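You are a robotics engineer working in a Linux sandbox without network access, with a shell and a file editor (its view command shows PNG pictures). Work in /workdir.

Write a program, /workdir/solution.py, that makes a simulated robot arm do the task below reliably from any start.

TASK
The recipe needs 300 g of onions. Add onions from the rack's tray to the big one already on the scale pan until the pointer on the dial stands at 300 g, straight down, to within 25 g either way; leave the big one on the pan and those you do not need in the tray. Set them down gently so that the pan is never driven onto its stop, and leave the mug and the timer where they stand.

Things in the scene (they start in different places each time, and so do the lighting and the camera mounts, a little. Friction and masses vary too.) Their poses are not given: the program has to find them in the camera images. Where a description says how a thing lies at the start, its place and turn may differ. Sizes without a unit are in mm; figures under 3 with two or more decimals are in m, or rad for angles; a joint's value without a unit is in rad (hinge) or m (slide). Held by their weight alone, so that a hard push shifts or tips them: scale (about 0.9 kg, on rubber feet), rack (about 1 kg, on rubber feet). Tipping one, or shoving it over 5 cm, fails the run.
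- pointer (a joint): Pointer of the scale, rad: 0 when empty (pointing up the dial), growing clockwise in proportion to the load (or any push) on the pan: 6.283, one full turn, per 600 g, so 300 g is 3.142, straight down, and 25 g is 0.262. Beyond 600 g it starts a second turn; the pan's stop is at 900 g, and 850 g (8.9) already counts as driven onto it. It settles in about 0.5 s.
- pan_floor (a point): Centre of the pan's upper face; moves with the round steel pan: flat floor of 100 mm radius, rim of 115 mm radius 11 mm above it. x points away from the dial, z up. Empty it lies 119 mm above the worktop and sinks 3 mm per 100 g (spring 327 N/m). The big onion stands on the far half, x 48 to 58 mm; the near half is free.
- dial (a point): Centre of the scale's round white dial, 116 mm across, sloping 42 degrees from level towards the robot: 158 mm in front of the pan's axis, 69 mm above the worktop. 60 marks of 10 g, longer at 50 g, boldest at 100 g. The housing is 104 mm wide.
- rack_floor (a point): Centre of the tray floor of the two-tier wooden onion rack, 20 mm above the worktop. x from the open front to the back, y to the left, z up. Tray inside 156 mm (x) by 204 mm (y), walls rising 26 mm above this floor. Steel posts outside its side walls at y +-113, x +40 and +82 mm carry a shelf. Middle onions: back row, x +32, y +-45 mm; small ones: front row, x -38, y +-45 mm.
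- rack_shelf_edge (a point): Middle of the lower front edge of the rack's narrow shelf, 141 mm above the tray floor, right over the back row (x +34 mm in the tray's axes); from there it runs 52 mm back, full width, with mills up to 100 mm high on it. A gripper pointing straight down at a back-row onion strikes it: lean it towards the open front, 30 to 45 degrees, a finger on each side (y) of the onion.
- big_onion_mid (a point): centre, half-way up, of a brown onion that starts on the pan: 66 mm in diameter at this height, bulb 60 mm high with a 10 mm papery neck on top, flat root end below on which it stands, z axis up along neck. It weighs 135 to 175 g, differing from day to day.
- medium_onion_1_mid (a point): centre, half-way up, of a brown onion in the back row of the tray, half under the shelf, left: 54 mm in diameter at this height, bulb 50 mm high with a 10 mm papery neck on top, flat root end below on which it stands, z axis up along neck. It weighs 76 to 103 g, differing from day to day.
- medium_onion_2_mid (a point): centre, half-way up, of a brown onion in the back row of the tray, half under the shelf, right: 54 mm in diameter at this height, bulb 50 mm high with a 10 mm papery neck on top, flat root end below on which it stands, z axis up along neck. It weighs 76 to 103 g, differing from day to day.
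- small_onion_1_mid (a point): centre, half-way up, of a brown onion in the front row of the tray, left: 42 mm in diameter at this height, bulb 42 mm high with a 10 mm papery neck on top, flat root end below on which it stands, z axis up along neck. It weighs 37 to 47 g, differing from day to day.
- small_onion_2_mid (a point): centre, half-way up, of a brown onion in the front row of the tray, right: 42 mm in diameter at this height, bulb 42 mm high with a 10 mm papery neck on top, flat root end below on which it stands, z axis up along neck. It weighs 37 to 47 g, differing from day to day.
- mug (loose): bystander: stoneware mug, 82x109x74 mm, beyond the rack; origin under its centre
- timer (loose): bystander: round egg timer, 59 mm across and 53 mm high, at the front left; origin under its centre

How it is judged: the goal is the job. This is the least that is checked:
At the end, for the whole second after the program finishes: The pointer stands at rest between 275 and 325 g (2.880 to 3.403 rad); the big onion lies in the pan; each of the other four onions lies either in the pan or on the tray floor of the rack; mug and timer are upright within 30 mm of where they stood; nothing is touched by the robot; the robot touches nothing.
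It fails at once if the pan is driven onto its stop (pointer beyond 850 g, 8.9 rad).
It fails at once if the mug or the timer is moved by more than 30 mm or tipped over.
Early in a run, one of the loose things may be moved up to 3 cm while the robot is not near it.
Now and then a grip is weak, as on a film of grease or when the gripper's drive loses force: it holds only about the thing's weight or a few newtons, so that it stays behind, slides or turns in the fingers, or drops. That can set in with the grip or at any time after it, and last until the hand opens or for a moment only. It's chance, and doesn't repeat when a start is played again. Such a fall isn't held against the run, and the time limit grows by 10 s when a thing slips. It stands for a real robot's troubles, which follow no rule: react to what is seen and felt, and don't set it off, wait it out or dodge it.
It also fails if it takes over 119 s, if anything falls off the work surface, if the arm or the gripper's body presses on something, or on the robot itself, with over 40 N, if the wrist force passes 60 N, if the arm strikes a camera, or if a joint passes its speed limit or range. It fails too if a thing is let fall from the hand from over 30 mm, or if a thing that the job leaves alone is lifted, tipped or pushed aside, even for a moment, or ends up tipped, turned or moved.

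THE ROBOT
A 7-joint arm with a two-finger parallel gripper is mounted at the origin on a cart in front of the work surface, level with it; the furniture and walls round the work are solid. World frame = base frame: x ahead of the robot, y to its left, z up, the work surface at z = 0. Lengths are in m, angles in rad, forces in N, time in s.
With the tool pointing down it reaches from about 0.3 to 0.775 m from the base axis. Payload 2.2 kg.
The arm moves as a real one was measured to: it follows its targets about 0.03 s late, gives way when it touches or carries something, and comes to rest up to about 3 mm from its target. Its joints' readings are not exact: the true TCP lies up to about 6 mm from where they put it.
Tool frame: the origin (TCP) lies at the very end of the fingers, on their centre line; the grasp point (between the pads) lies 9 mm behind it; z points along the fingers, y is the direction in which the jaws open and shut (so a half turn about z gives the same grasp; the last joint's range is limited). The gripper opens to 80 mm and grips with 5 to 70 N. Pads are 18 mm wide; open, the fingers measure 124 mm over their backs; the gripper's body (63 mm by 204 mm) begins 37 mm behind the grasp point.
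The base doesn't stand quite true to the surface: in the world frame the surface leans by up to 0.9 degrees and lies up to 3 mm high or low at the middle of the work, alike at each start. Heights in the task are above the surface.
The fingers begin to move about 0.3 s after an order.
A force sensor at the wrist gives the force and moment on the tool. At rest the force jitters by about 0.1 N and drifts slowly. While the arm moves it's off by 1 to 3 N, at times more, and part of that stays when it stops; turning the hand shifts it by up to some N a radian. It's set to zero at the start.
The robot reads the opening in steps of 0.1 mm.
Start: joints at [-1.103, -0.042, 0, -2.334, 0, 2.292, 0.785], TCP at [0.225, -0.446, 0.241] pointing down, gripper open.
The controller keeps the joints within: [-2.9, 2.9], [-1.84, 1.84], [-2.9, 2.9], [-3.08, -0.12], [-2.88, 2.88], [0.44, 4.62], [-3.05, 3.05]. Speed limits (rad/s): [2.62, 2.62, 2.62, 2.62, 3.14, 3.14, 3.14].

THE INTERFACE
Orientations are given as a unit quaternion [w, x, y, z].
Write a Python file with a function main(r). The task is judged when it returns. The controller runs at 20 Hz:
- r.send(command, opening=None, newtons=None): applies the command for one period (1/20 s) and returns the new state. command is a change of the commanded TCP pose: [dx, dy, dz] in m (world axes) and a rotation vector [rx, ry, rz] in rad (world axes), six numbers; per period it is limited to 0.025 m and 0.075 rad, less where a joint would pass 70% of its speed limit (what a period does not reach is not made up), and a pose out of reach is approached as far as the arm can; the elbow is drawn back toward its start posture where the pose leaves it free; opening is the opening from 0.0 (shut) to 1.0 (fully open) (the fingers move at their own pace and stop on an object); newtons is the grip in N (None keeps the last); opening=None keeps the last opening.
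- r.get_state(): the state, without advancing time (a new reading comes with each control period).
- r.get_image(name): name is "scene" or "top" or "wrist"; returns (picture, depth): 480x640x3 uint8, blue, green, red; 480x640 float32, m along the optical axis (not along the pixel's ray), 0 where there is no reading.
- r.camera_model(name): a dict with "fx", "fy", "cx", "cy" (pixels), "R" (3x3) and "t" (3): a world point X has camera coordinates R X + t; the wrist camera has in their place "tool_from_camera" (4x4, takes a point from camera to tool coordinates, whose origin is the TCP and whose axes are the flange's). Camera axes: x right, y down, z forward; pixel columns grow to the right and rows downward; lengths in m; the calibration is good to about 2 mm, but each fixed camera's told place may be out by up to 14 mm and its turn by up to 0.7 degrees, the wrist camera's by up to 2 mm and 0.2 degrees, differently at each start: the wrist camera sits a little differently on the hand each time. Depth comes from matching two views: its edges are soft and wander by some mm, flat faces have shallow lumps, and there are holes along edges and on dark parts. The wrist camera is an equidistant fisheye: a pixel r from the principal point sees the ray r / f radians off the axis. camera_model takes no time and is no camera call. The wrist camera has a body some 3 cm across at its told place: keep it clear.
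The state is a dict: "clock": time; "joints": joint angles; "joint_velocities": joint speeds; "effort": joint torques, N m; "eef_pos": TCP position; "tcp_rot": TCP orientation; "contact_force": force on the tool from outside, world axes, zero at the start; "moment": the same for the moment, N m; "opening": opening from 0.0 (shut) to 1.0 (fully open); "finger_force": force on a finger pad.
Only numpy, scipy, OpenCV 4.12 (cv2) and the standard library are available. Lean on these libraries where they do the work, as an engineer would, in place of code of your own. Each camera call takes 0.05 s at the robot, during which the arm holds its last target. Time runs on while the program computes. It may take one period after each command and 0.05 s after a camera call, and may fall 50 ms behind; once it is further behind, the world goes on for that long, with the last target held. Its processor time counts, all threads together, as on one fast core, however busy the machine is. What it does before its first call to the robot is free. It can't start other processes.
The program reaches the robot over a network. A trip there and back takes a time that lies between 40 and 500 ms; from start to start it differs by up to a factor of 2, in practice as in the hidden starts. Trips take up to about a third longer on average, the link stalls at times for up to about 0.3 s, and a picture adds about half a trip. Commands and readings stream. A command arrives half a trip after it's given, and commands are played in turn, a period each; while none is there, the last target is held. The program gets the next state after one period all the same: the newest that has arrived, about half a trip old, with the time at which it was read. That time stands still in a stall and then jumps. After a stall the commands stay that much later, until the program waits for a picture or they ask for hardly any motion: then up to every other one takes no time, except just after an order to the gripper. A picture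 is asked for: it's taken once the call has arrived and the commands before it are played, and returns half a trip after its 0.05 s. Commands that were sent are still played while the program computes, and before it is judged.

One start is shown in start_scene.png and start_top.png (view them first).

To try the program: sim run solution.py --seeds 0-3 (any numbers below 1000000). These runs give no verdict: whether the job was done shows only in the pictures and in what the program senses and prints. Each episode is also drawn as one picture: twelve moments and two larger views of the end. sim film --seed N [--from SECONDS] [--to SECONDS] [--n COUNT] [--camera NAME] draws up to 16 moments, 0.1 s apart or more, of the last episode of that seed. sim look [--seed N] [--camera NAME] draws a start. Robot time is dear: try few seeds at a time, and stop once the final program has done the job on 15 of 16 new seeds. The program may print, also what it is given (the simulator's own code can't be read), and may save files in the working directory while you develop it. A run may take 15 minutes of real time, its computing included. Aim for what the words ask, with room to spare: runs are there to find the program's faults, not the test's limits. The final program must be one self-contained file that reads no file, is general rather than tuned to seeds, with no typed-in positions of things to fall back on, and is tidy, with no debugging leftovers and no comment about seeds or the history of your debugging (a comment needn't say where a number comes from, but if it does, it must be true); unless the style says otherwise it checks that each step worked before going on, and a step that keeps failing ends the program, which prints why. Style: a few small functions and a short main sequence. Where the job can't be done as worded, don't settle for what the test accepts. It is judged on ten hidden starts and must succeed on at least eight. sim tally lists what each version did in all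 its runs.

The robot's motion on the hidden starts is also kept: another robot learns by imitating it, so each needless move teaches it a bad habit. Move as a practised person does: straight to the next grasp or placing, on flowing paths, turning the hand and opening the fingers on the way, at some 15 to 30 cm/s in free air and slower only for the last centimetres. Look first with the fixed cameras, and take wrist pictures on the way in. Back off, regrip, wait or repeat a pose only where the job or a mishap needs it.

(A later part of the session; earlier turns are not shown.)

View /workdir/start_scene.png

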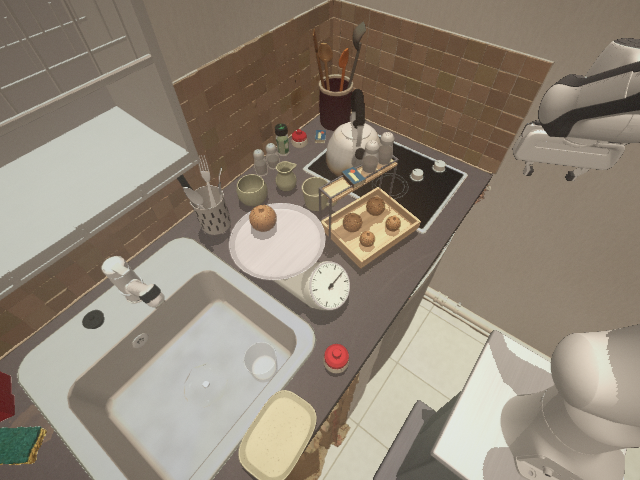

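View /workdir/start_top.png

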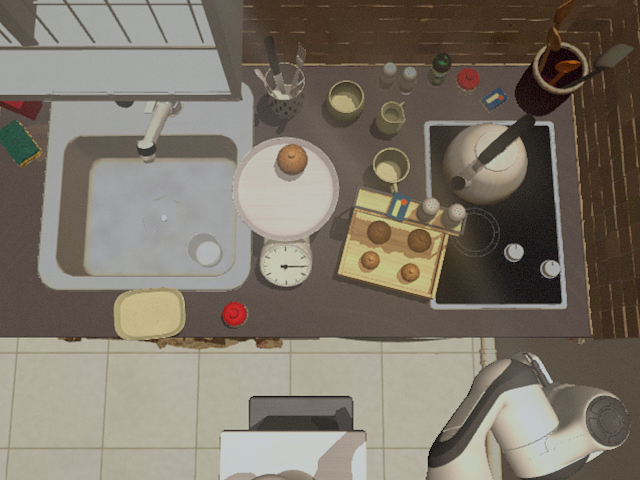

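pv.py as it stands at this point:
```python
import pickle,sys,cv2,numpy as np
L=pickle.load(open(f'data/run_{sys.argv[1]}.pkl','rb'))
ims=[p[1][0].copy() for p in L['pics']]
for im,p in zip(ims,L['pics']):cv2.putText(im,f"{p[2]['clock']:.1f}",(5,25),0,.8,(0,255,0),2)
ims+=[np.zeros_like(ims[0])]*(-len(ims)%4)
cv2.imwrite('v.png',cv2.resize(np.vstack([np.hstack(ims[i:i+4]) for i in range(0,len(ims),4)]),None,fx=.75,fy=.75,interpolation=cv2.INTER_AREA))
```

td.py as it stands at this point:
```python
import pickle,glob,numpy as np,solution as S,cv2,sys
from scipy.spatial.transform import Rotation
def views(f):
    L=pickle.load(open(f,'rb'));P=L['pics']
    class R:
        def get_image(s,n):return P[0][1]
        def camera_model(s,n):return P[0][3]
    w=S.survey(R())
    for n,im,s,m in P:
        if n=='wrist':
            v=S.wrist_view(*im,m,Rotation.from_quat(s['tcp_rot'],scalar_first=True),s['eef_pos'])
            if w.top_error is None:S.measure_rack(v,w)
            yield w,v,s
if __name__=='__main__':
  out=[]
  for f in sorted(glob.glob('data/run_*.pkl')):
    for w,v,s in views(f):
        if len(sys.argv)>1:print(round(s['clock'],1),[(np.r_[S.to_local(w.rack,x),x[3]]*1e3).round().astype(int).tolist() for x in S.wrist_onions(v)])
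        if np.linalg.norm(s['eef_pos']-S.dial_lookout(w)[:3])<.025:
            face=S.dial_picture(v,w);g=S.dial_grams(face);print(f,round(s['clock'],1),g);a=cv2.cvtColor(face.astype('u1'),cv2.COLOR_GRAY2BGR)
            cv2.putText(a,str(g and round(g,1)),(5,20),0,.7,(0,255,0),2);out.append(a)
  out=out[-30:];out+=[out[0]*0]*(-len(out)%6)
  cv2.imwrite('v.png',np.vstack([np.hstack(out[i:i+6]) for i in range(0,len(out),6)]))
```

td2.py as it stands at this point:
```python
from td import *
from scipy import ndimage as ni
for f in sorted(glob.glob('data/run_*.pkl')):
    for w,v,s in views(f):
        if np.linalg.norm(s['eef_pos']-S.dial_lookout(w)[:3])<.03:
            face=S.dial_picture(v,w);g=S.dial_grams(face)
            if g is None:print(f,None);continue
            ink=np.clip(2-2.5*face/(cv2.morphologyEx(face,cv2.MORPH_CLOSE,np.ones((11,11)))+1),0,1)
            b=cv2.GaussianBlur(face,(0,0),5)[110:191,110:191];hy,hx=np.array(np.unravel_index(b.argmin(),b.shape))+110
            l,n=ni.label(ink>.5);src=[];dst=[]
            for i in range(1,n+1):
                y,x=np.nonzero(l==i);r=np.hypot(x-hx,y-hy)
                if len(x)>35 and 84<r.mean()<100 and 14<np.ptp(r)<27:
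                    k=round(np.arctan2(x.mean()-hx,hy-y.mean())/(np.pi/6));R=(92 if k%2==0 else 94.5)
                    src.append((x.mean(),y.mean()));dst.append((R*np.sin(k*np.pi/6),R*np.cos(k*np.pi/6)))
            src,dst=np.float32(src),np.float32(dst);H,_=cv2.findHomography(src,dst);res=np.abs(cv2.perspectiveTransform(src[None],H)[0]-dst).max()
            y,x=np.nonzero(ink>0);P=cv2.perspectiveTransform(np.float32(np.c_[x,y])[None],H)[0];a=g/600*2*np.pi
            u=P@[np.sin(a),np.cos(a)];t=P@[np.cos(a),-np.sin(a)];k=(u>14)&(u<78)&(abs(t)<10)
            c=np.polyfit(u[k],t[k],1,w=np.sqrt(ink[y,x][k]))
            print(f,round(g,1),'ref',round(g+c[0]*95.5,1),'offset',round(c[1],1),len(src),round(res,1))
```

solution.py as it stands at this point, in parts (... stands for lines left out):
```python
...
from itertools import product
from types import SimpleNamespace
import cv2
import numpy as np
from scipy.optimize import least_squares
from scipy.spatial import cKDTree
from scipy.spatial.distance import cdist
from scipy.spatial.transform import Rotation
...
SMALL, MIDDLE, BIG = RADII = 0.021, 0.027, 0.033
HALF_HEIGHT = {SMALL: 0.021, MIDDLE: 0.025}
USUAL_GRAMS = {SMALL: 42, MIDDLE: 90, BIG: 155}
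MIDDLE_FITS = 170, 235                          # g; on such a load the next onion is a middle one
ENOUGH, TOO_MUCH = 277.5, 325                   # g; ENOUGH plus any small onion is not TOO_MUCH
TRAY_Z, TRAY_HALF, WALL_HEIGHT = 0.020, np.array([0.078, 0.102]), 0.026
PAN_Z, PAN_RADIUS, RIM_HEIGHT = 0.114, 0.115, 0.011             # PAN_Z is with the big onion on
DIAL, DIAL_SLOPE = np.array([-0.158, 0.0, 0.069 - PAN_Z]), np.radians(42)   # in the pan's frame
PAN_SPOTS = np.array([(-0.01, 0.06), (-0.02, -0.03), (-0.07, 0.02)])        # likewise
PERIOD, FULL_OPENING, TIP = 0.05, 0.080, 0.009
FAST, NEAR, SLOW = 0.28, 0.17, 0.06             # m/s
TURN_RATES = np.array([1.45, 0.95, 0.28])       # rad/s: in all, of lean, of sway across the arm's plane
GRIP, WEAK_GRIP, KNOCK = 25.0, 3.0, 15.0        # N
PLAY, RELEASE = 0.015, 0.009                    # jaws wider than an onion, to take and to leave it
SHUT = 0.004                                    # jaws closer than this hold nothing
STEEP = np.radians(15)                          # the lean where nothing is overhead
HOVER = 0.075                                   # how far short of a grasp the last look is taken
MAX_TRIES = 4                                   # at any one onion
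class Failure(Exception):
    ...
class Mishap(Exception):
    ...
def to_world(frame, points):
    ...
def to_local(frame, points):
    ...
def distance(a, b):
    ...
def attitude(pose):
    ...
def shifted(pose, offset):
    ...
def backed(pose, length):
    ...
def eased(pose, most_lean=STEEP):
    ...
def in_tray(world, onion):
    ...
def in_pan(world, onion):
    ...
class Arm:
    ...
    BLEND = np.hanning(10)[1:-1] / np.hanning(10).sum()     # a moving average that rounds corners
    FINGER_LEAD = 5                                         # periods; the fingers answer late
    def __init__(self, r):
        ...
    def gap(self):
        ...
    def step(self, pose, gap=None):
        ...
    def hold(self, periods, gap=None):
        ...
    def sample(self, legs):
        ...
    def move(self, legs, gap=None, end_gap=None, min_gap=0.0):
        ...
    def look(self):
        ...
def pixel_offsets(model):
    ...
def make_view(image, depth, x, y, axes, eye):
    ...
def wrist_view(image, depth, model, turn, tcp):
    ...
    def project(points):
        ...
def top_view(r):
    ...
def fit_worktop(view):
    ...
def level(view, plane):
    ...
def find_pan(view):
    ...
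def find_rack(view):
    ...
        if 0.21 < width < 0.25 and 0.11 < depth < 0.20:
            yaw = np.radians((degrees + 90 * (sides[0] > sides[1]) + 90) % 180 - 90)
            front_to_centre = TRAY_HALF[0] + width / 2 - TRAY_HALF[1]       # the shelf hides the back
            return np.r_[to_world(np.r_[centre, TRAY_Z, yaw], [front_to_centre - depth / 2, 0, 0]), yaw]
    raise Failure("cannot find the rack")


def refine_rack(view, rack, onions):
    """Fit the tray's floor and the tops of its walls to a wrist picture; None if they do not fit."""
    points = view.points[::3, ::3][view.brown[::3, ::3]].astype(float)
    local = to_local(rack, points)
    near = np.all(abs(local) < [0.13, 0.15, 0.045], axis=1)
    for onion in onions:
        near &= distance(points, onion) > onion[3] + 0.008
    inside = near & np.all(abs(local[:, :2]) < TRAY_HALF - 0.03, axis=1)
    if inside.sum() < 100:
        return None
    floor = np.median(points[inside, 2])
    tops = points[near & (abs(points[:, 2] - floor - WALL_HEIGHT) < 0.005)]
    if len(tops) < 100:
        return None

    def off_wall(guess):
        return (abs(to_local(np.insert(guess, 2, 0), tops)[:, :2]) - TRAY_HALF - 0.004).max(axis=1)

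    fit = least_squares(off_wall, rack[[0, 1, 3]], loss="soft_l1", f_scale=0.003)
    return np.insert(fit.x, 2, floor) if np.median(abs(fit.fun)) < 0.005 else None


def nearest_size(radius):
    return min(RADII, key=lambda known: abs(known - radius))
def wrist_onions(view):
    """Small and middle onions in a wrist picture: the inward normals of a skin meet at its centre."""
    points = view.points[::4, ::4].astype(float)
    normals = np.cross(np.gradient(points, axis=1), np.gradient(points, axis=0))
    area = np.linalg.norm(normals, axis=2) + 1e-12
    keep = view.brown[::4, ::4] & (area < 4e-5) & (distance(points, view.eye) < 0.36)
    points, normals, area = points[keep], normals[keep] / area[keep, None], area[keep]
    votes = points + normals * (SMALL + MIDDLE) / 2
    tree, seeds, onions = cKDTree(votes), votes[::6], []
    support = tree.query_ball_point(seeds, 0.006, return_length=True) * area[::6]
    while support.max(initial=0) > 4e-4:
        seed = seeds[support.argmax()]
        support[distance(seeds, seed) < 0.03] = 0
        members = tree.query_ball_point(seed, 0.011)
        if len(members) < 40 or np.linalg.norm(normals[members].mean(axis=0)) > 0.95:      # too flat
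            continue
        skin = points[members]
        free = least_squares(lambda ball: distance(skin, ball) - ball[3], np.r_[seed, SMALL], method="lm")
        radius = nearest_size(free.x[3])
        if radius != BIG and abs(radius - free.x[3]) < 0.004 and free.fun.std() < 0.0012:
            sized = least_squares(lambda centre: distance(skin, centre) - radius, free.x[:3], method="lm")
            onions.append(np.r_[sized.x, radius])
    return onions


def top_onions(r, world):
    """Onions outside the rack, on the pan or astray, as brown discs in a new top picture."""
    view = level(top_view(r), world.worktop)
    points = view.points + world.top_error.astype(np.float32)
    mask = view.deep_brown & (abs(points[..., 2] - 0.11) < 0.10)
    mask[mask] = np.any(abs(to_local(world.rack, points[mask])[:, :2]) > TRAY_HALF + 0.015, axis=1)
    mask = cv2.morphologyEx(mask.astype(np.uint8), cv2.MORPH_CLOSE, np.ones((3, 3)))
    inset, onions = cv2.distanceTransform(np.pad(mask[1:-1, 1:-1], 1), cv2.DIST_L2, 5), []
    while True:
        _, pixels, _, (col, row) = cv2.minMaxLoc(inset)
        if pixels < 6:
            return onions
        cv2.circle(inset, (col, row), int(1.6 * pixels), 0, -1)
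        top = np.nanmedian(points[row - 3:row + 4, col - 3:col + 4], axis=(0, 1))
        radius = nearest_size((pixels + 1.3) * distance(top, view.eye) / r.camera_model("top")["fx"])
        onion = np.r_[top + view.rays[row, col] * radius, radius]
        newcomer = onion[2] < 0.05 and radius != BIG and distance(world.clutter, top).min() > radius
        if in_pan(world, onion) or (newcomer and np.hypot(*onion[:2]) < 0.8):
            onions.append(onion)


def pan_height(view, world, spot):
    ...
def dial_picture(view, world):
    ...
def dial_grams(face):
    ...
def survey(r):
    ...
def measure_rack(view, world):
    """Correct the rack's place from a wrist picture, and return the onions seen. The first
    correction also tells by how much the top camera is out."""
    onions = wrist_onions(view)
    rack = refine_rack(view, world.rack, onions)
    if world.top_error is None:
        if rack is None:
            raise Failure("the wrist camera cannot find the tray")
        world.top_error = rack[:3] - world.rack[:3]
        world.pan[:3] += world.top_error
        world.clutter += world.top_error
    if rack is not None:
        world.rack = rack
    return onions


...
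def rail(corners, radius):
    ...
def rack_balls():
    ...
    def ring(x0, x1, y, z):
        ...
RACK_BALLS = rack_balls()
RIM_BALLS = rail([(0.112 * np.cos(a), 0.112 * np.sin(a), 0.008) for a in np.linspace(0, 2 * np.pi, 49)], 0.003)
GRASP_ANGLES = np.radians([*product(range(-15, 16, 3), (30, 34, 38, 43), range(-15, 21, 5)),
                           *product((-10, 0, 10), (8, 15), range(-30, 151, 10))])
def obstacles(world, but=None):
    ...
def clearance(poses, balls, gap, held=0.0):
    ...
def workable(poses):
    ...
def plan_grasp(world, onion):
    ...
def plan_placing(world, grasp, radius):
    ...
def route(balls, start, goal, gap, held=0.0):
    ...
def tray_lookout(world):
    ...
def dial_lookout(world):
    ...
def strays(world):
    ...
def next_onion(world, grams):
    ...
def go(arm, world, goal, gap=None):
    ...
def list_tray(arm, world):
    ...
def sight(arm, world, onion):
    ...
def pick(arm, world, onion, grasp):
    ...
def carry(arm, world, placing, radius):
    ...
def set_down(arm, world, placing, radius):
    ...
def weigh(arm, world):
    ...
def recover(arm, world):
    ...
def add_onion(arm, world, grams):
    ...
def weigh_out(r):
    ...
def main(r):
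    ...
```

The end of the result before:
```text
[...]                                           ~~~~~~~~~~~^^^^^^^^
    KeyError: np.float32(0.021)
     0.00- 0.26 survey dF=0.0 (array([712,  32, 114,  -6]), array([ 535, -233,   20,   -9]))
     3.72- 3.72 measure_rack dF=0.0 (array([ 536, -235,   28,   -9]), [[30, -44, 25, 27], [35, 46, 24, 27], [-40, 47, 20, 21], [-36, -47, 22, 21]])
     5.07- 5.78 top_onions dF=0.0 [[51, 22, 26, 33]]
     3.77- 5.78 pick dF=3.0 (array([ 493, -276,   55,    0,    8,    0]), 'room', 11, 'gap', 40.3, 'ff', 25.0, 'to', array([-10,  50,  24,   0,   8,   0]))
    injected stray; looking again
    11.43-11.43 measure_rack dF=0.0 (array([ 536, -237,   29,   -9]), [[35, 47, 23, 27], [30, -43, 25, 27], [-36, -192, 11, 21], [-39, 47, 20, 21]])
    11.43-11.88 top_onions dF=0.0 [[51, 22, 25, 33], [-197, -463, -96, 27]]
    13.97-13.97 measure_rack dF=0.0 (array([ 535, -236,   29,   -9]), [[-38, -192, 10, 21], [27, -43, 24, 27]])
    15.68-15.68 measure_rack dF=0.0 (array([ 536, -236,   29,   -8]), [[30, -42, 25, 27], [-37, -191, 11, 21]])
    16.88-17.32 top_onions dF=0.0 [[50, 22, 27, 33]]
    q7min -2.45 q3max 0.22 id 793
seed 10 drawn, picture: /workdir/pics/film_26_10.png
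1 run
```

```bash
cd /workdir; python3 pv.py 13239
```

View /workdir/v.png

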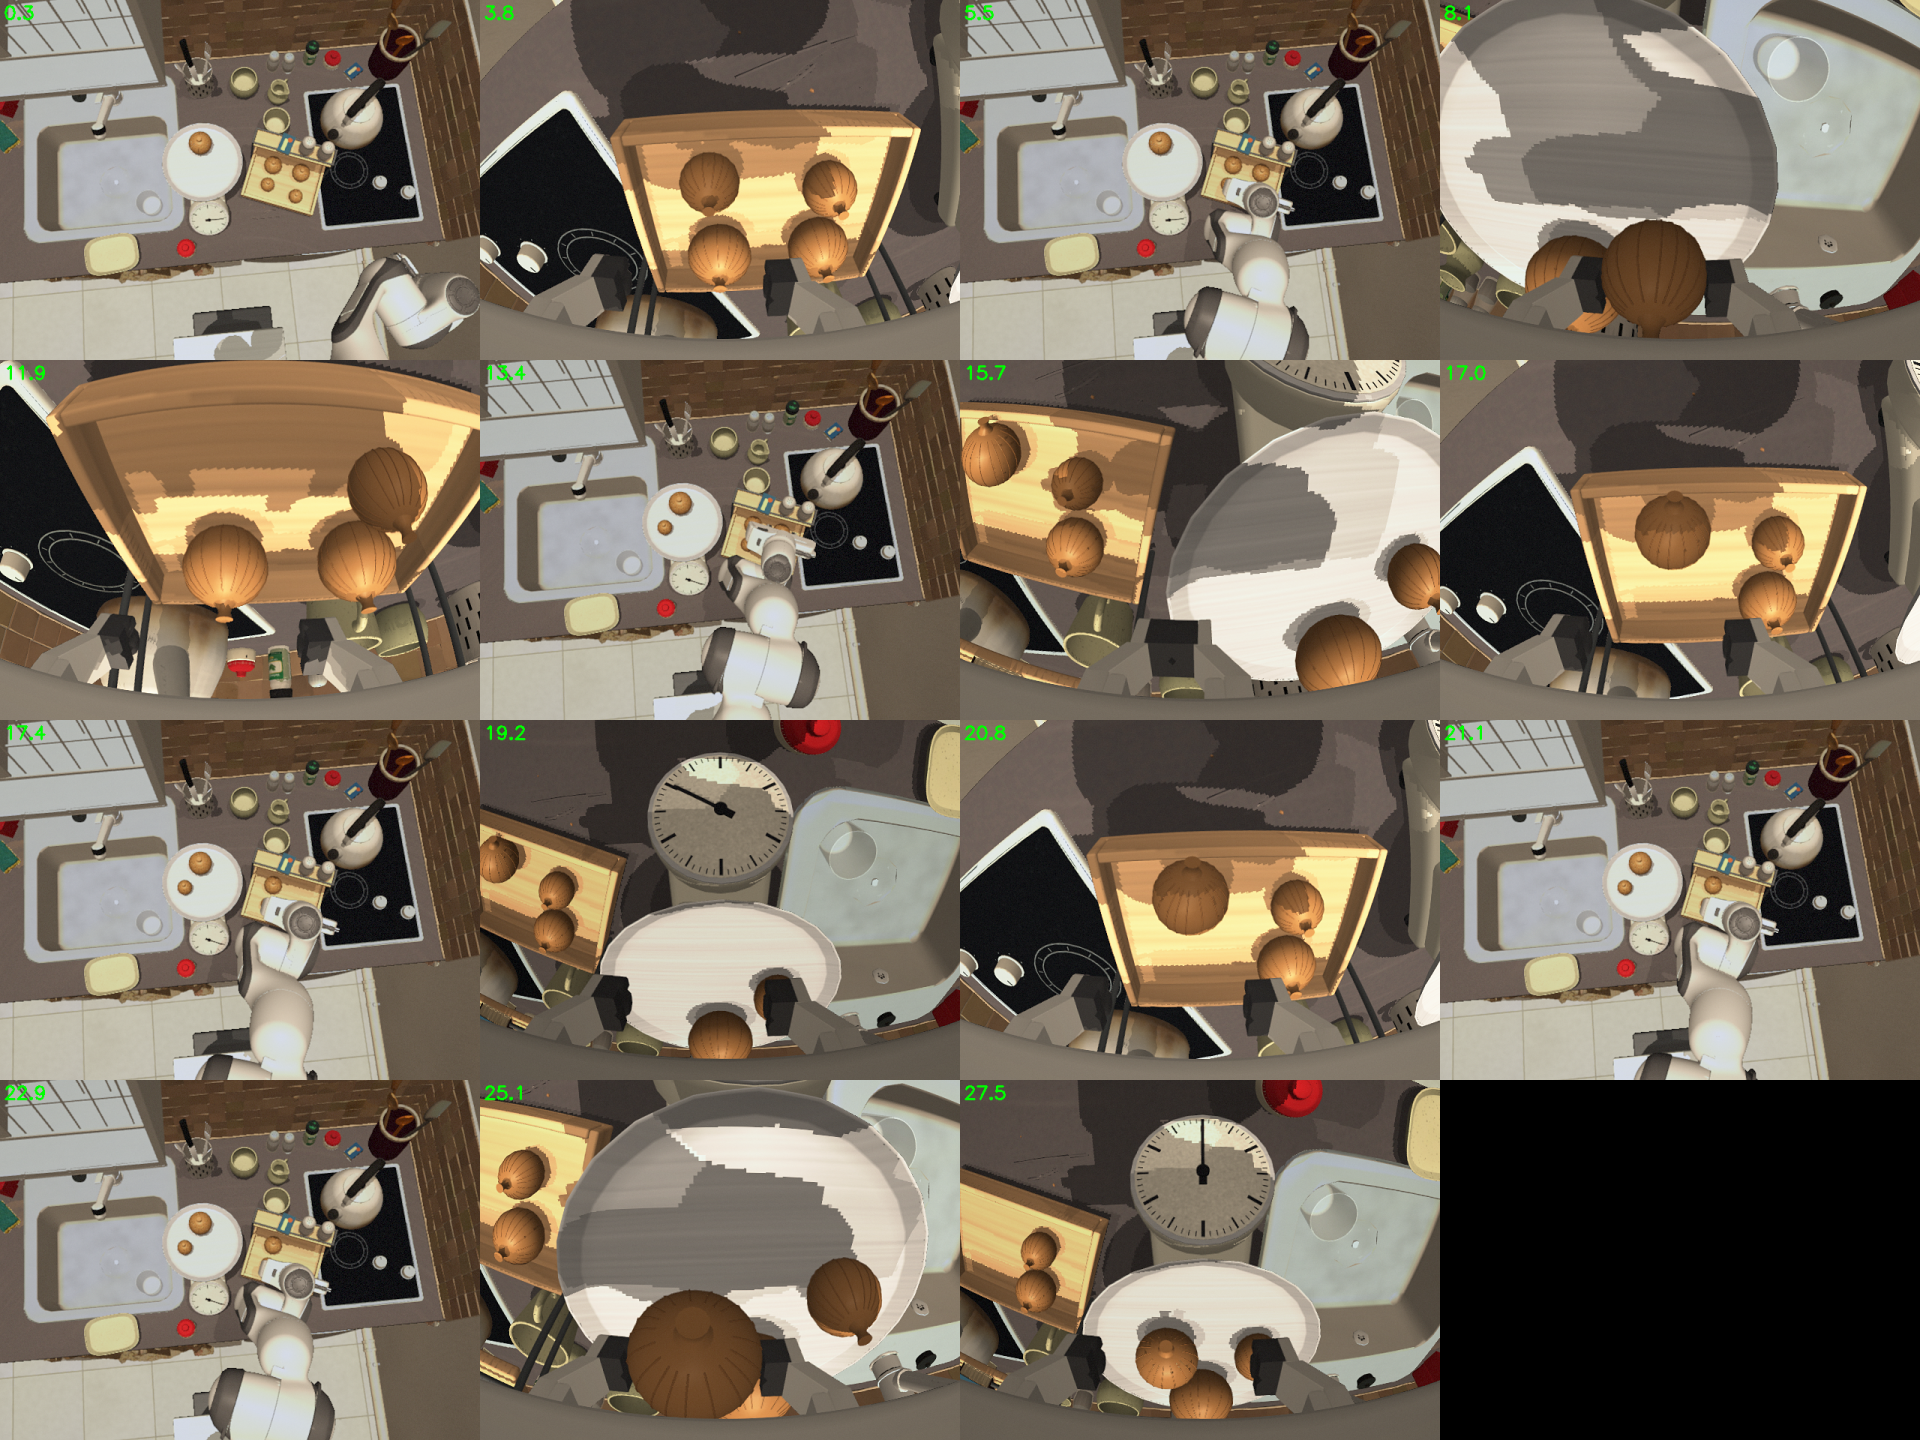

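```bash
cd /workdir; python3 - <<'E'
s=open('solution.py').read()
a=s.index("        skin = points[members]");b=s.index("def top_onions")
s=s[:a]+'''        skin = points[members]
        free = robust_fit(lambda ball: distance(skin, ball) - ball[3], np.r_[seed, SMALL], 0.0005)
        radius = nearest_size(free.x[3])
        #DBG
        if radius != BIG and abs(radius - free.x[3]) < 0.004 and np.median(abs(free.fun)) < 0.0008:
            onions.append(np.r_[robust_fit(lambda centre: distance(skin, centre) - radius, free.x[:3], 0.0005).x, radius])
    return onions


'''+s[b:]
s=s.replace('''def refine_rack(''','''def robust_fit(misfit, start, scale):
    return least_squares(misfit, start, loss="soft_l1", f_scale=scale, xtol=1e-5, gtol=None)


def refine_rack(''').replace('least_squares(off_wall, rack[[0, 1, 3]], loss="soft_l1", f_scale=0.003)','robust_fit(off_wall, rack[[0, 1, 3]], 0.003)')
s=s.replace("points = view.points + world.top_error.astype(np.float32)","points = view.points + world.top_error")
open('soldbg.py','w').write(s.replace("#DBG","DBG.append([*free.x*1e3,np.median(abs(free.fun))*1e5,100*np.linalg.norm(normals[members].mean(axis=0)),len(members),sup*1e6])").replace("        seed = seeds[","        sup=support.max();seed = seeds[").replace("> 4e-4","> 2.5e-4").replace("> 0.95","> 0.97")+"\nDBG=[]\n")
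open('solution.py','w').write(s.replace("        #DBG\n",""))
E
cat > ts.py <<'E'
import sys,soldbg;sys.modules['solution']=soldbg
from td import *
import time
np.set_printoptions(linewidth=200,suppress=True,precision=1,threshold=100000)
A=[];T=[]
for f in sorted(glob.glob('data/run_*.pkl')):
    for w,v,s in views(f):
        S.DBG.clear();t=time.process_time();S.wrist_onions(v);T.append(time.process_time()-t)
        for d in S.DBG:
            p=np.array(d[:3])/1e3;l=S.to_local(w.rack,p)
            kind=0 if S.in_tray(w,p) and 0.012<l[2]<.034 else 1 if S.in_pan(w,p) else 2
            A.append([kind,*l*1e3,*d[3:]])
A=np.array(A);print(max(T),np.mean(T))
for k in(0,1):
  for lo,hi in((0,24),(24,30),(30,99)):
    B=A[(A[:,0]==k)&(A[:,4]>lo)&(A[:,4]<=hi)];print(k,lo,len(B))
    if len(B):print(np.percentile(B[:,4:],[0,5,50,95,100],axis=0))
B=A[A[:,0]==2];print(len(B));print(B[(B[:,4]<33)])
E
OPENBLAS_NUM_THREADS=1 python3 ts.py
```

```text
0.07815753499999989 0.029403423035294144
0 0 58
[[  19.1   30.4   64.8   52.   433.9]
 [  20.2   32.6   67.8   67.   565.7]
 [  20.9   38.9   71.2  217.5 2689.4]
 [  21.6   71.8   77.1  436.  5062.7]
 [  24.   135.6   91.3  499.  6331.8]]
0 24 100
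[[   24.8    29.     69.5    40.    363.1]
 [   25.6    32.1    71.     66.6  1061.2]
 [   26.4    39.7    73.8   244.   4354.2]
 [   27.     59.9    81.4   491.1  8545.9]
 [   28.6   110.1    91.7   520.  11851.1]]
0 30 0
1 0 38
[[   20.2    27.9    67.3    70.    563.9]
 [   20.6    30.1    69.     81.8   773.8]
 [   21.2    36.8    71.7   399.   3102. ]
 [   21.9    52.6    80.9   626.2  7912.9]
 [   22.7    80.     82.7   653.  10016.9]]
1 24 26
[[   25.7    26.2    69.1   133.   1443.8]
 [   25.8    27.6    70.1   211.   2869.3]
 [   26.4    33.6    72.8   258.5  6144.6]
 [   26.8    42.     75.2  1028.8 18013.3]
 [   26.9    45.3    83.1  1050.  20854.2]]
1 30 32
[[  30.6   24.9   74.3   73.   697.2]
 [  31.1   30.7   76.2   78.1  843.6]
 [  32.    42.9   82.9  147.  1781.2]
 [  33.4   52.3   88.4  263.1 3637.7]
 [  34.6   63.    92.6  330.  4485.4]]
69
[[   2.   -61.1  -95.9    5.9   24.3   82.1   85.5   40.   431.3]
 [   2.   -59.3  -96.     9.5   24.    76.3   77.5   58.   412.4]
 [   2.   168.9   37.1   21.8   31.    45.1   92.1   58.   497.2]
 [   2.   -61.6  -95.1   10.5   22.9   91.3   73.    57.   261.7]
 [   2.   -59.7 -100.6    9.1   22.7   52.6   71.1   50.   390.5]
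 [   2.   -52.6   36.8  -31.2   31.7   54.5   85.3   66.   466.8]
 [   2.   -51.9   78.2  -32.9   32.8   87.1   85.8   74.   401.3]
 [   2.   -52.1    3.8  -31.1   31.9   72.1   88.2   58.   346.8]
 [   2.   -53.5  -49.   -29.7   31.3   63.5   87.8   48.   341. ]
 [   2.   -69.2   93.3   11.7   18.5  126.    84.    54.   272.6]
 [   2.    69.2  145.1   -1.1   19.8   67.2   80.9   53.   675.8]
 [   2.    70.3  145.1   -1.8   21.3   51.1   74.3  128.  1626.1]
 [   2.   -60.8  102.2    1.1   24.1   78.4   72.    41.   419.2]
 [   2.    70.1  145.3    0.1   20.5   46.3   76.3  146.  3125.5]
 [   2.    71.   144.5   -0.9   21.2   36.4   75.5  153.  1801.7]
 [   2.   192.    21.3   -0.    31.6   37.8   92.5   46.   290.1]
 [   2.    73.   145.1   -5.5   21.7   59.7   76.8   89.   692.2]
 [   2.    71.3  145.1   -2.2   21.2   45.7   74.9   91.  1672.5]
 [   2.    71.7  147.1   -3.3   22.5   47.8   83.3   56.   657. ]
 [   2.    72.   144.    -4.    23.4   48.9   86.    55.   560.7]
 [   2.    69.7  142.8   -3.    21.1   59.5   84.3   56.   547.4]
 [   2.    71.4  143.2   -3.1   22.3   47.3   85.1   46.   972.7]
 [   2.    71.   144.4   -3.2   22.    60.1   84.4   50.   774.6]
 [   2.    69.7  143.1   -2.7   21.    40.4   83.3   59.   955.7]
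 [   2.    69.6  143.9   -2.4   20.6   57.5   82.5   49.   899. ]
 [   2.    70.3  144.3   -3.5   21.8   39.7   86.3   57.   582.8]
 [   2.    70.5  143.5   -2.7   21.3   48.5   84.7   55.   569.9]
 [   2.   -64.5   93.2    8.4   21.4  104.7   81.8   45.   462.7]
 [   2.   -36.4 -192.5   12.5   20.5   41.    74.1  122.  3017.1]
 [   2.   -38.8 -192.7   10.3   21.1   29.9   72.1  325.  4927.4]
 [   2.   -35.8 -191.8   11.2   21.1   32.2   72.2  223.  1657.1]
 [   2.   -73.6  -88.3    6.3   23.7  111.4   72.6   52.   392.3]
 [   2.   -55.5  -60.6  -26.9   28.7   73.5   87.3   59.   405.8]
 [   2.   -54.2   74.6  -30.8   30.5   82.    92.7   54.   345.5]]
```

```bash
cd /workdir; python3 - <<'E'
s=open('ts.py').read()
s=s.replace("        S.DBG.clear();","        if not(S.to_local(w.rack,s['eef_pos'])[1]<.1 and abs(S.to_local(w.rack,s['eef_pos'])[1])<.1):continue\n        S.DBG.clear();")
s=s.replace("B=A[A[:,0]==2];print(len(B));print(B[(B[:,4]<33)])","B=A[A[:,0]==0];print(B[np.argsort(B[:,-1])[:8]]);B=A[A[:,0]==2];print(B[np.argsort(-B[:,-1])[:25]])")
open('ts.py','w').write(s)
E
OPENBLAS_NUM_THREADS=1 python3 ts.py
```

```text
0.04309181299999998 0.022344534243902425
0 0 45
[[  19.1   30.4   64.8   52.   433.9]
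 [  20.3   32.2   67.2   97.4 1088. ]
 [  21.    37.2   70.5  240.  2987.2]
 [  21.6   74.4   77.8  436.  5540.1]
 [  24.   135.6   91.3  499.  6331.8]]
0 24 74
[[   25.9    29.     69.5    40.    363.1]
 [   26.     31.9    71.1    64.2  1356.2]
 [   26.4    37.4    73.    262.5  5052.3]
 [   26.9    46.     81.5   496.1  8911.8]
 [   28.6   110.1    91.6   520.  11851.1]]
0 30 0
1 0 2
[[ 20.2  58.8  76.5  82.  641.2]
 [ 20.2  59.9  76.5  82.  649. ]
 [ 20.5  69.4  76.6  82.5 719.2]
 [ 20.8  79.   76.8  83.  789.4]
 [ 20.9  80.   76.8  83.  797.2]]
1 24 0
1 30 2
[[  31.8   41.4   83.9   77.   931.8]
 [  32.    42.5   84.    77.2  974.8]
 [  33.2   52.2   84.8   79.  1362.1]
 [  34.4   61.9   85.6   80.8 1749.4]
 [  34.6   63.    85.7   81.  1792.5]]
[[   0.    54.9   63.3   13.1  138.5   24.    95.9   85.   265.2]
 [   0.   -59.9  -90.8   15.    26.2   54.4   91.6   45.   363.1]
 [   0.   -63.7  -93.1   13.5   20.1  135.6   78.4   52.   433.9]
 [   0.   -55.3  -85.4   17.7   27.8   94.1   81.6   55.   513.7]
 [   0.   -57.5  -86.3   13.2   28.6  110.1   90.4   40.   514.9]
 [   0.   -59.8  -85.6   16.3   24.    99.9   87.5   89.   539.1]
 [   0.   -65.9   94.8   16.8   19.1   81.7   91.3   58.   990.1]
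 [   0.    38.7  -41.2   26.6   26.2   40.1   84.4   67.  1064.6]]
[[   2.    70.1  145.3    0.1   20.5   46.3   76.3  146.  3125.5]
 [   2.   -36.4 -192.5   12.5   20.5   41.    74.1  122.  3017.1]
 [   2.    70.3  145.1   -1.8   21.3   51.1   74.3  128.  1626.1]
 [   2.    71.4  143.2   -3.1   22.3   47.3   85.1   46.   972.7]
 [   2.    69.7  143.1   -2.7   21.    40.4   83.3   59.   955.7]
 [   2.    69.6  143.9   -2.4   20.6   57.5   82.5   49.   899. ]
 [   2.    71.   144.4   -3.2   22.    60.1   84.4   50.   774.6]
 [   2.    69.2  145.1   -1.1   19.8   67.2   80.9   53.   675.8]
 [   2.    71.7  147.1   -3.3   22.5   47.8   83.3   56.   657. ]
 [   2.   -53.7   65.5  -32.8   35.3   65.9   92.    70.   591.5]
 [   2.    70.3  144.3   -3.5   21.8   39.7   86.3   57.   582.8]
 [   2.    70.5  143.5   -2.7   21.3   48.5   84.7   55.   569.9]
 [   2.    72.   144.    -4.    23.4   48.9   86.    55.   560.7]
 [   2.    69.7  142.8   -3.    21.1   59.5   84.3   56.   547.4]
 [   2.   168.9   37.1   21.8   31.    45.1   92.1   58.   497.2]
 [   2.   -52.6   36.8  -31.2   31.7   54.5   85.3   66.   466.8]
 [   2.   -49.2  -41.   -30.3   35.    88.2   87.9  104.   466.5]
 [   2.   -64.5   93.2    8.4   21.4  104.7   81.8   45.   462.7]
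 [   2.   164.6  118.2   47.1   33.6   48.8   90.6   51.   441. ]
 [   2.    76.4   32.3    6.   161.    32.6   95.3   43.   439.2]
 [   2.   -61.1  -95.9    5.9   24.3   82.1   85.5   40.   431.3]
 [   2.   -60.8  102.2    1.1   24.1   78.4   72.    41.   419.2]
 [   2.   -59.3  -96.     9.5   24.    76.3   77.5   58.   412.4]
 [   2.    91.3  -18.     8.   175.2   28.7   93.    45.   410.7]
 [   2.   175.4   67.5   25.9   38.2   47.1   91.1   64.   406.3]]
```

```bash
cd /workdir; python3 - <<'E'
s=open('solution.py').read()
s=s.replace("support.max(initial=0) > 4e-4","support.max(initial=0) > 6e-4")
s=s.replace('''    if rack is not None:
        world.rack = rack
    return onions
''','''    if rack is not None:
        world.rack = rack
    in_wall = [abs((abs(to_local(world.rack, onion)[:2]) - TRAY_HALF).max()) < onion[3] - 0.006 for onion in onions]
    return [onion for onion, false in zip(onions, in_wall) if not false]       # corners can look round
''')
open('solution.py','w').write(s)
E
cat solution.py tail.py > ie2.py; sed -n '/^_carry=carry;ONCE/,$p' ie.py >> ie2.py; sim run ie2.py --seeds 10; cat solution.py tail.py > dev.py; sim run dev.py --seeds 11-13
```

```text
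seed 10: ran (39.81 s, 0.8 s of it while the program computed)
  peaks (forces smoothed over 0.04 s; joint_speed as a share of its limit): {'wrist_N': 3.02, 'joint_speed': 0.5}
  printed:
     0.00- 0.31 survey dF=0.0 (array([712,  32, 114,  -6]), array([ 535, -233,   20,   -9]))
     3.77- 3.85 measure_rack dF=0.0 (array([ 536, -235,   28,   -9]), [[35, 46, 23, 27], [30, -44, 26, 27], [-36, -47, 22, 21], [-39, 47, 20, 21]])
     5.19- 5.78 top_onions dF=0.0 [[51, 22, 26, 33]]
     3.85- 5.83 pick dF=2.7 (array([ 493, -276,   54,    0,    8,    0]), 'room', 11, 'gap', 40.3, 'ff', 25.0, 'to', array([-10,  50,  24,   0,   8,   0]))
    injected stray; looking again
    11.43-11.52 measure_rack dF=0.0 (array([ 536, -237,   29,   -9]), [[35, 47, 23, 27], [30, -44, 25, 27], [-40, 47, 20, 21], [-36, -192, 11, 21]])
    11.52-11.93 top_onions dF=0.0 [[51, 22, 26, 33], [-199, -464, -96, 27]]
    13.38-13.38 measure_rack dF=0.0 (array([ 536, -236,   28,   -9]), [[30, -42, 25, 27], [-37, -191, 11, 21]])
    14.49-14.97 top_onions dF=0.0 [[51, 22, 26, 33]]
    13.41-15.03 pick dF=2.7 (array([ 469, -419,   43,    0,   15,  -10]), 'room', 15, 'gap', 40.5, 'ff', 25.0, 'to', array([-20,  50,  24,   0,  15, -10]))
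    15.03-17.97 carry dF=3.9 ('gap', 40.2)
    17.97-19.38 set_down dF=1.9 ('panz', 118, 'grasp above floor', 27.1)
    22.41-22.41 measure_rack dF=0.0 (array([ 539, -233,   30,   -9]), [[30, -44, 25, 27], [-40, 46, 20, 21], [34, 46, 23, 27]])
    23.85-24.33 top_onions dF=0.0 [[51, 20, 28, 33], [-26, 55, 22, 21]]
    22.47-24.33 pick dF=1.6 (array([ 559, -281,   59,   15,   30,    0]), 'room', 9, 'gap', 52.2, 'ff', 25.0, 'to', array([-20, -30,  28,   0,  30,   0]))
    24.33-27.24 carry dF=4.7 ('gap', 52.2)
    27.24-28.68 set_down dF=1.9 ('panz', 120, 'grasp above floor', 29.8)
    the dial shows 272.5 g
    31.89-31.89 measure_rack dF=0.0 (array([ 538, -232,   29,   -9]), [[-40, 47, 20, 21], [35, 46, 23, 27]])
    33.07-33.52 top_onions dF=0.0 [[52, 22, 25, 33], [-24, -26, 20, 27], [-26, 56, 17, 21]]
    31.89-33.52 pick dF=2.1 (array([ 505, -179,   53,    0,    8,    0]), 'room', 11, 'gap', 40.3, 'ff', 25.0, 'to', array([-70,  20,  24, -10,   8,   0]))
    33.52-35.58 carry dF=3.1 ('gap', 40.3)
       drift [ 1  1 -1  2  0  2] [ 0.   0.4  0.1 -1.9 -0.1  2.5 -2.1]
    35.58-37.03 set_down dF=1.3 ('panz', 114, 'grasp above floor', 26.6)
    the dial shows 316.3 g
    done
    q7min -2.73 q3max 0.35 id 793
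seed 10 drawn, picture: /workdir/pics/film_27_10.png
1 run
seed 11: ran (21.47 s, 0.44 s of it while the program computed)
  peaks (forces smoothed over 0.04 s; joint_speed as a share of its limit): {'wrist_N': 4.97, 'joint_speed': 0.58}
  printed:
     0.00- 0.38 survey dF=0.0 (array([652,  36, 114,  -6]), array([ 480, -220,   20,  -29]))
     3.72- 3.72 measure_rack dF=0.0 (array([ 498, -219,   29,  -29]), [[36, -45, 25, 27], [-31, 42, 21, 21], [-38, -44, 22, 21], [36, 43, 24, 27]])
     5.12- 5.52 top_onions dF=0.0 [[58, 4, 26, 33]]
     3.72- 5.58 pick dF=1.9 (array([ 442, -239,   54,    0,   15,    0]), 'room', 14, 'gap', 40.3, 'ff', 25.0, 'to', array([-10,  60,  24,   0,  15,   0]))
     5.58- 8.06 carry dF=3.6 ('gap', 40.3)
     8.06- 9.44 set_down dF=1.8 ('panz', 117, 'grasp above floor', 24.6)
    12.47-12.47 measure_rack dF=0.0 (array([ 500, -217,   31,  -29]), [[36, -46, 25, 27], [35, 43, 24, 27], [-31, 41, 20, 21]])
    13.72-14.26 top_onions dF=0.0 [[56, 4, 29, 33], [-14, 62, 24, 21]]
    12.50-14.26 pick dF=3.2 (array([ 506, -273,   60,    0,   34,    5]), 'room', 7, 'gap', 52.4, 'ff', 25.0, 'to', array([-20, -30,  28,   0,  34,   5]))
    14.26-16.89 carry dF=5.9 ('gap', 52.4)
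    16.89-18.41 set_down dF=1.9 ('panz', 119, 'grasp above floor', 28.8)
    the dial shows 299.8 g
    done
    q7min -2.43 q3max 0.22 id 63863
seed 12: ran (27.63 s, 0.27 s of it while the program computed)
  peaks (forces smoothed over 0.04 s; joint_speed as a share of its limit): {'wrist_N': 3.37, 'joint_speed': 0.6}
  printed:
     0.00- 0.28 survey dF=0.0 (array([680,  50, 114,  -4]), array([ 578, -183,   20,  -29]))
     3.77- 3.81 measure_rack dF=0.0 (array([ 574, -195,   30,  -30]), [[-41, -42, 22, 21], [33, -41, 25, 27], [29, 43, 24, 27], [-34, 48, 20, 21]])
     5.12- 5.48 top_onions dF=0.0 [[55, 15, 28, 33]]
     3.81- 5.48 pick dF=2.2 (array([ 516, -210,   55,    0,   15,    0]), 'room', 15, 'gap', 40.3, 'ff', 25.0, 'to', array([-10,  60,  24,   0,  15,   0]))
     5.48- 7.67 carry dF=3.8 ('gap', 40.3)
     7.67- 9.05 set_down dF=1.7 ('panz', 119, 'grasp above floor', 25.0)
    11.68-11.68 measure_rack dF=0.0 (array([ 576, -192,   31,  -30]), [[33, -42, 25, 27], [28, 42, 24, 27], [-35, 48, 20, 21]])
    12.88-13.26 top_onions dF=0.0 [[56, 13, 28, 33], [-13, 59, 21, 21]]
    11.74-13.26 pick dF=2.1 (array([ 582, -244,   59,   -3,   30,   10]), 'room', 7, 'gap', 52.2, 'ff', 25.0, 'to', array([-20, -30,  28,   0,  30,  10]))
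    13.26-15.50 carry dF=4.7 ('gap', 52.2)
    15.50-16.81 set_down dF=2.0 ('panz', 121, 'grasp above floor', 28.7)
    the dial shows 256.7 g
    19.93-19.93 measure_rack dF=0.0 (array([ 575, -191,   31,  -30]), [[-34, 48, 20, 21], [29, 43, 24, 27]])
    21.07-21.40 top_onions dF=0.0 [[54, 13, 24, 33], [-23, -35, 21, 27], [-12, 60, 17, 21]]
    19.93-21.40 pick dF=2.4 (array([ 567, -133,   55,    0,   30,   -5]), 'room', 10, 'gap', 40.7, 'ff', 24.2, 'to', array([-70,  20,  24, -10,  30,  -5]))
    21.40-23.53 carry dF=4.0 ('gap', 40.8)
    23.53-24.95 set_down dF=1.7 ('panz', 117, 'grasp above floor', 25.3)
    the dial shows 299.9 g
    done
    q7min -2.49 q3max 0.31 id 61584
seed 13: ran (20.07 s, 0.17 s of it while the program computed)
  peaks (forces smoothed over 0.04 s; joint_speed as a share of its limit): {'wrist_N': 4.69, 'joint_speed': 0.52}
  printed:
     0.00- 0.23 survey dF=0.0 (array([722,  50, 114,  -6]), array([ 569, -166,   20,  -32]))
     3.70- 3.70 measure_rack dF=0.0 (array([ 555, -174,   30,  -33]), [[34, -48, 25, 27], [-33, -41, 22, 21], [28, 45, 24, 27], [-39, 47, 20, 21]])
     4.97- 5.36 top_onions dF=0.0 [[56, 20, 26, 33]]
     3.75- 5.38 pick dF=1.8 (array([ 503, -190,   55,    0,   15,    0]), 'room', 15, 'gap', 40.5, 'ff', 25.0, 'to', array([-10,  60,  24,   0,  15,   0]))
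     5.38- 7.60 carry dF=5.2 ('gap', 40.5)
     7.60- 9.08 set_down dF=1.3 ('panz', 119, 'grasp above floor', 25.0)
    11.81-11.81 measure_rack dF=0.0 (array([ 557, -172,   31,  -33]), [[28, 44, 24, 27], [34, -48, 25, 27], [-40, 46, 20, 21]])
    13.05-13.39 top_onions dF=0.0 [[57, 21, 28, 33], [-16, 59, 22, 21]]
    11.84-13.39 pick dF=2.2 (array([ 557, -230,   59,   -9,   30,    5]), 'room', 5, 'gap', 52.7, 'ff', 23.2, 'to', array([-20, -20,  28,   0,  30,   5]))
    13.39-15.76 carry dF=3.8 ('gap', 52.4)
    15.76-17.27 set_down dF=1.6 ('panz', 121, 'grasp above floor', 29.1)
    the dial shows 289.9 g
    done
    q7min -2.34 q3max 0.21 id 28526
seed 11 drawn, picture: /workdir/pics/film_30_11.png
seed 12 drawn, picture: /workdir/pics/film_30_12.png
seed 13 drawn, picture: /workdir/pics/film_30_13.png
3 run
```

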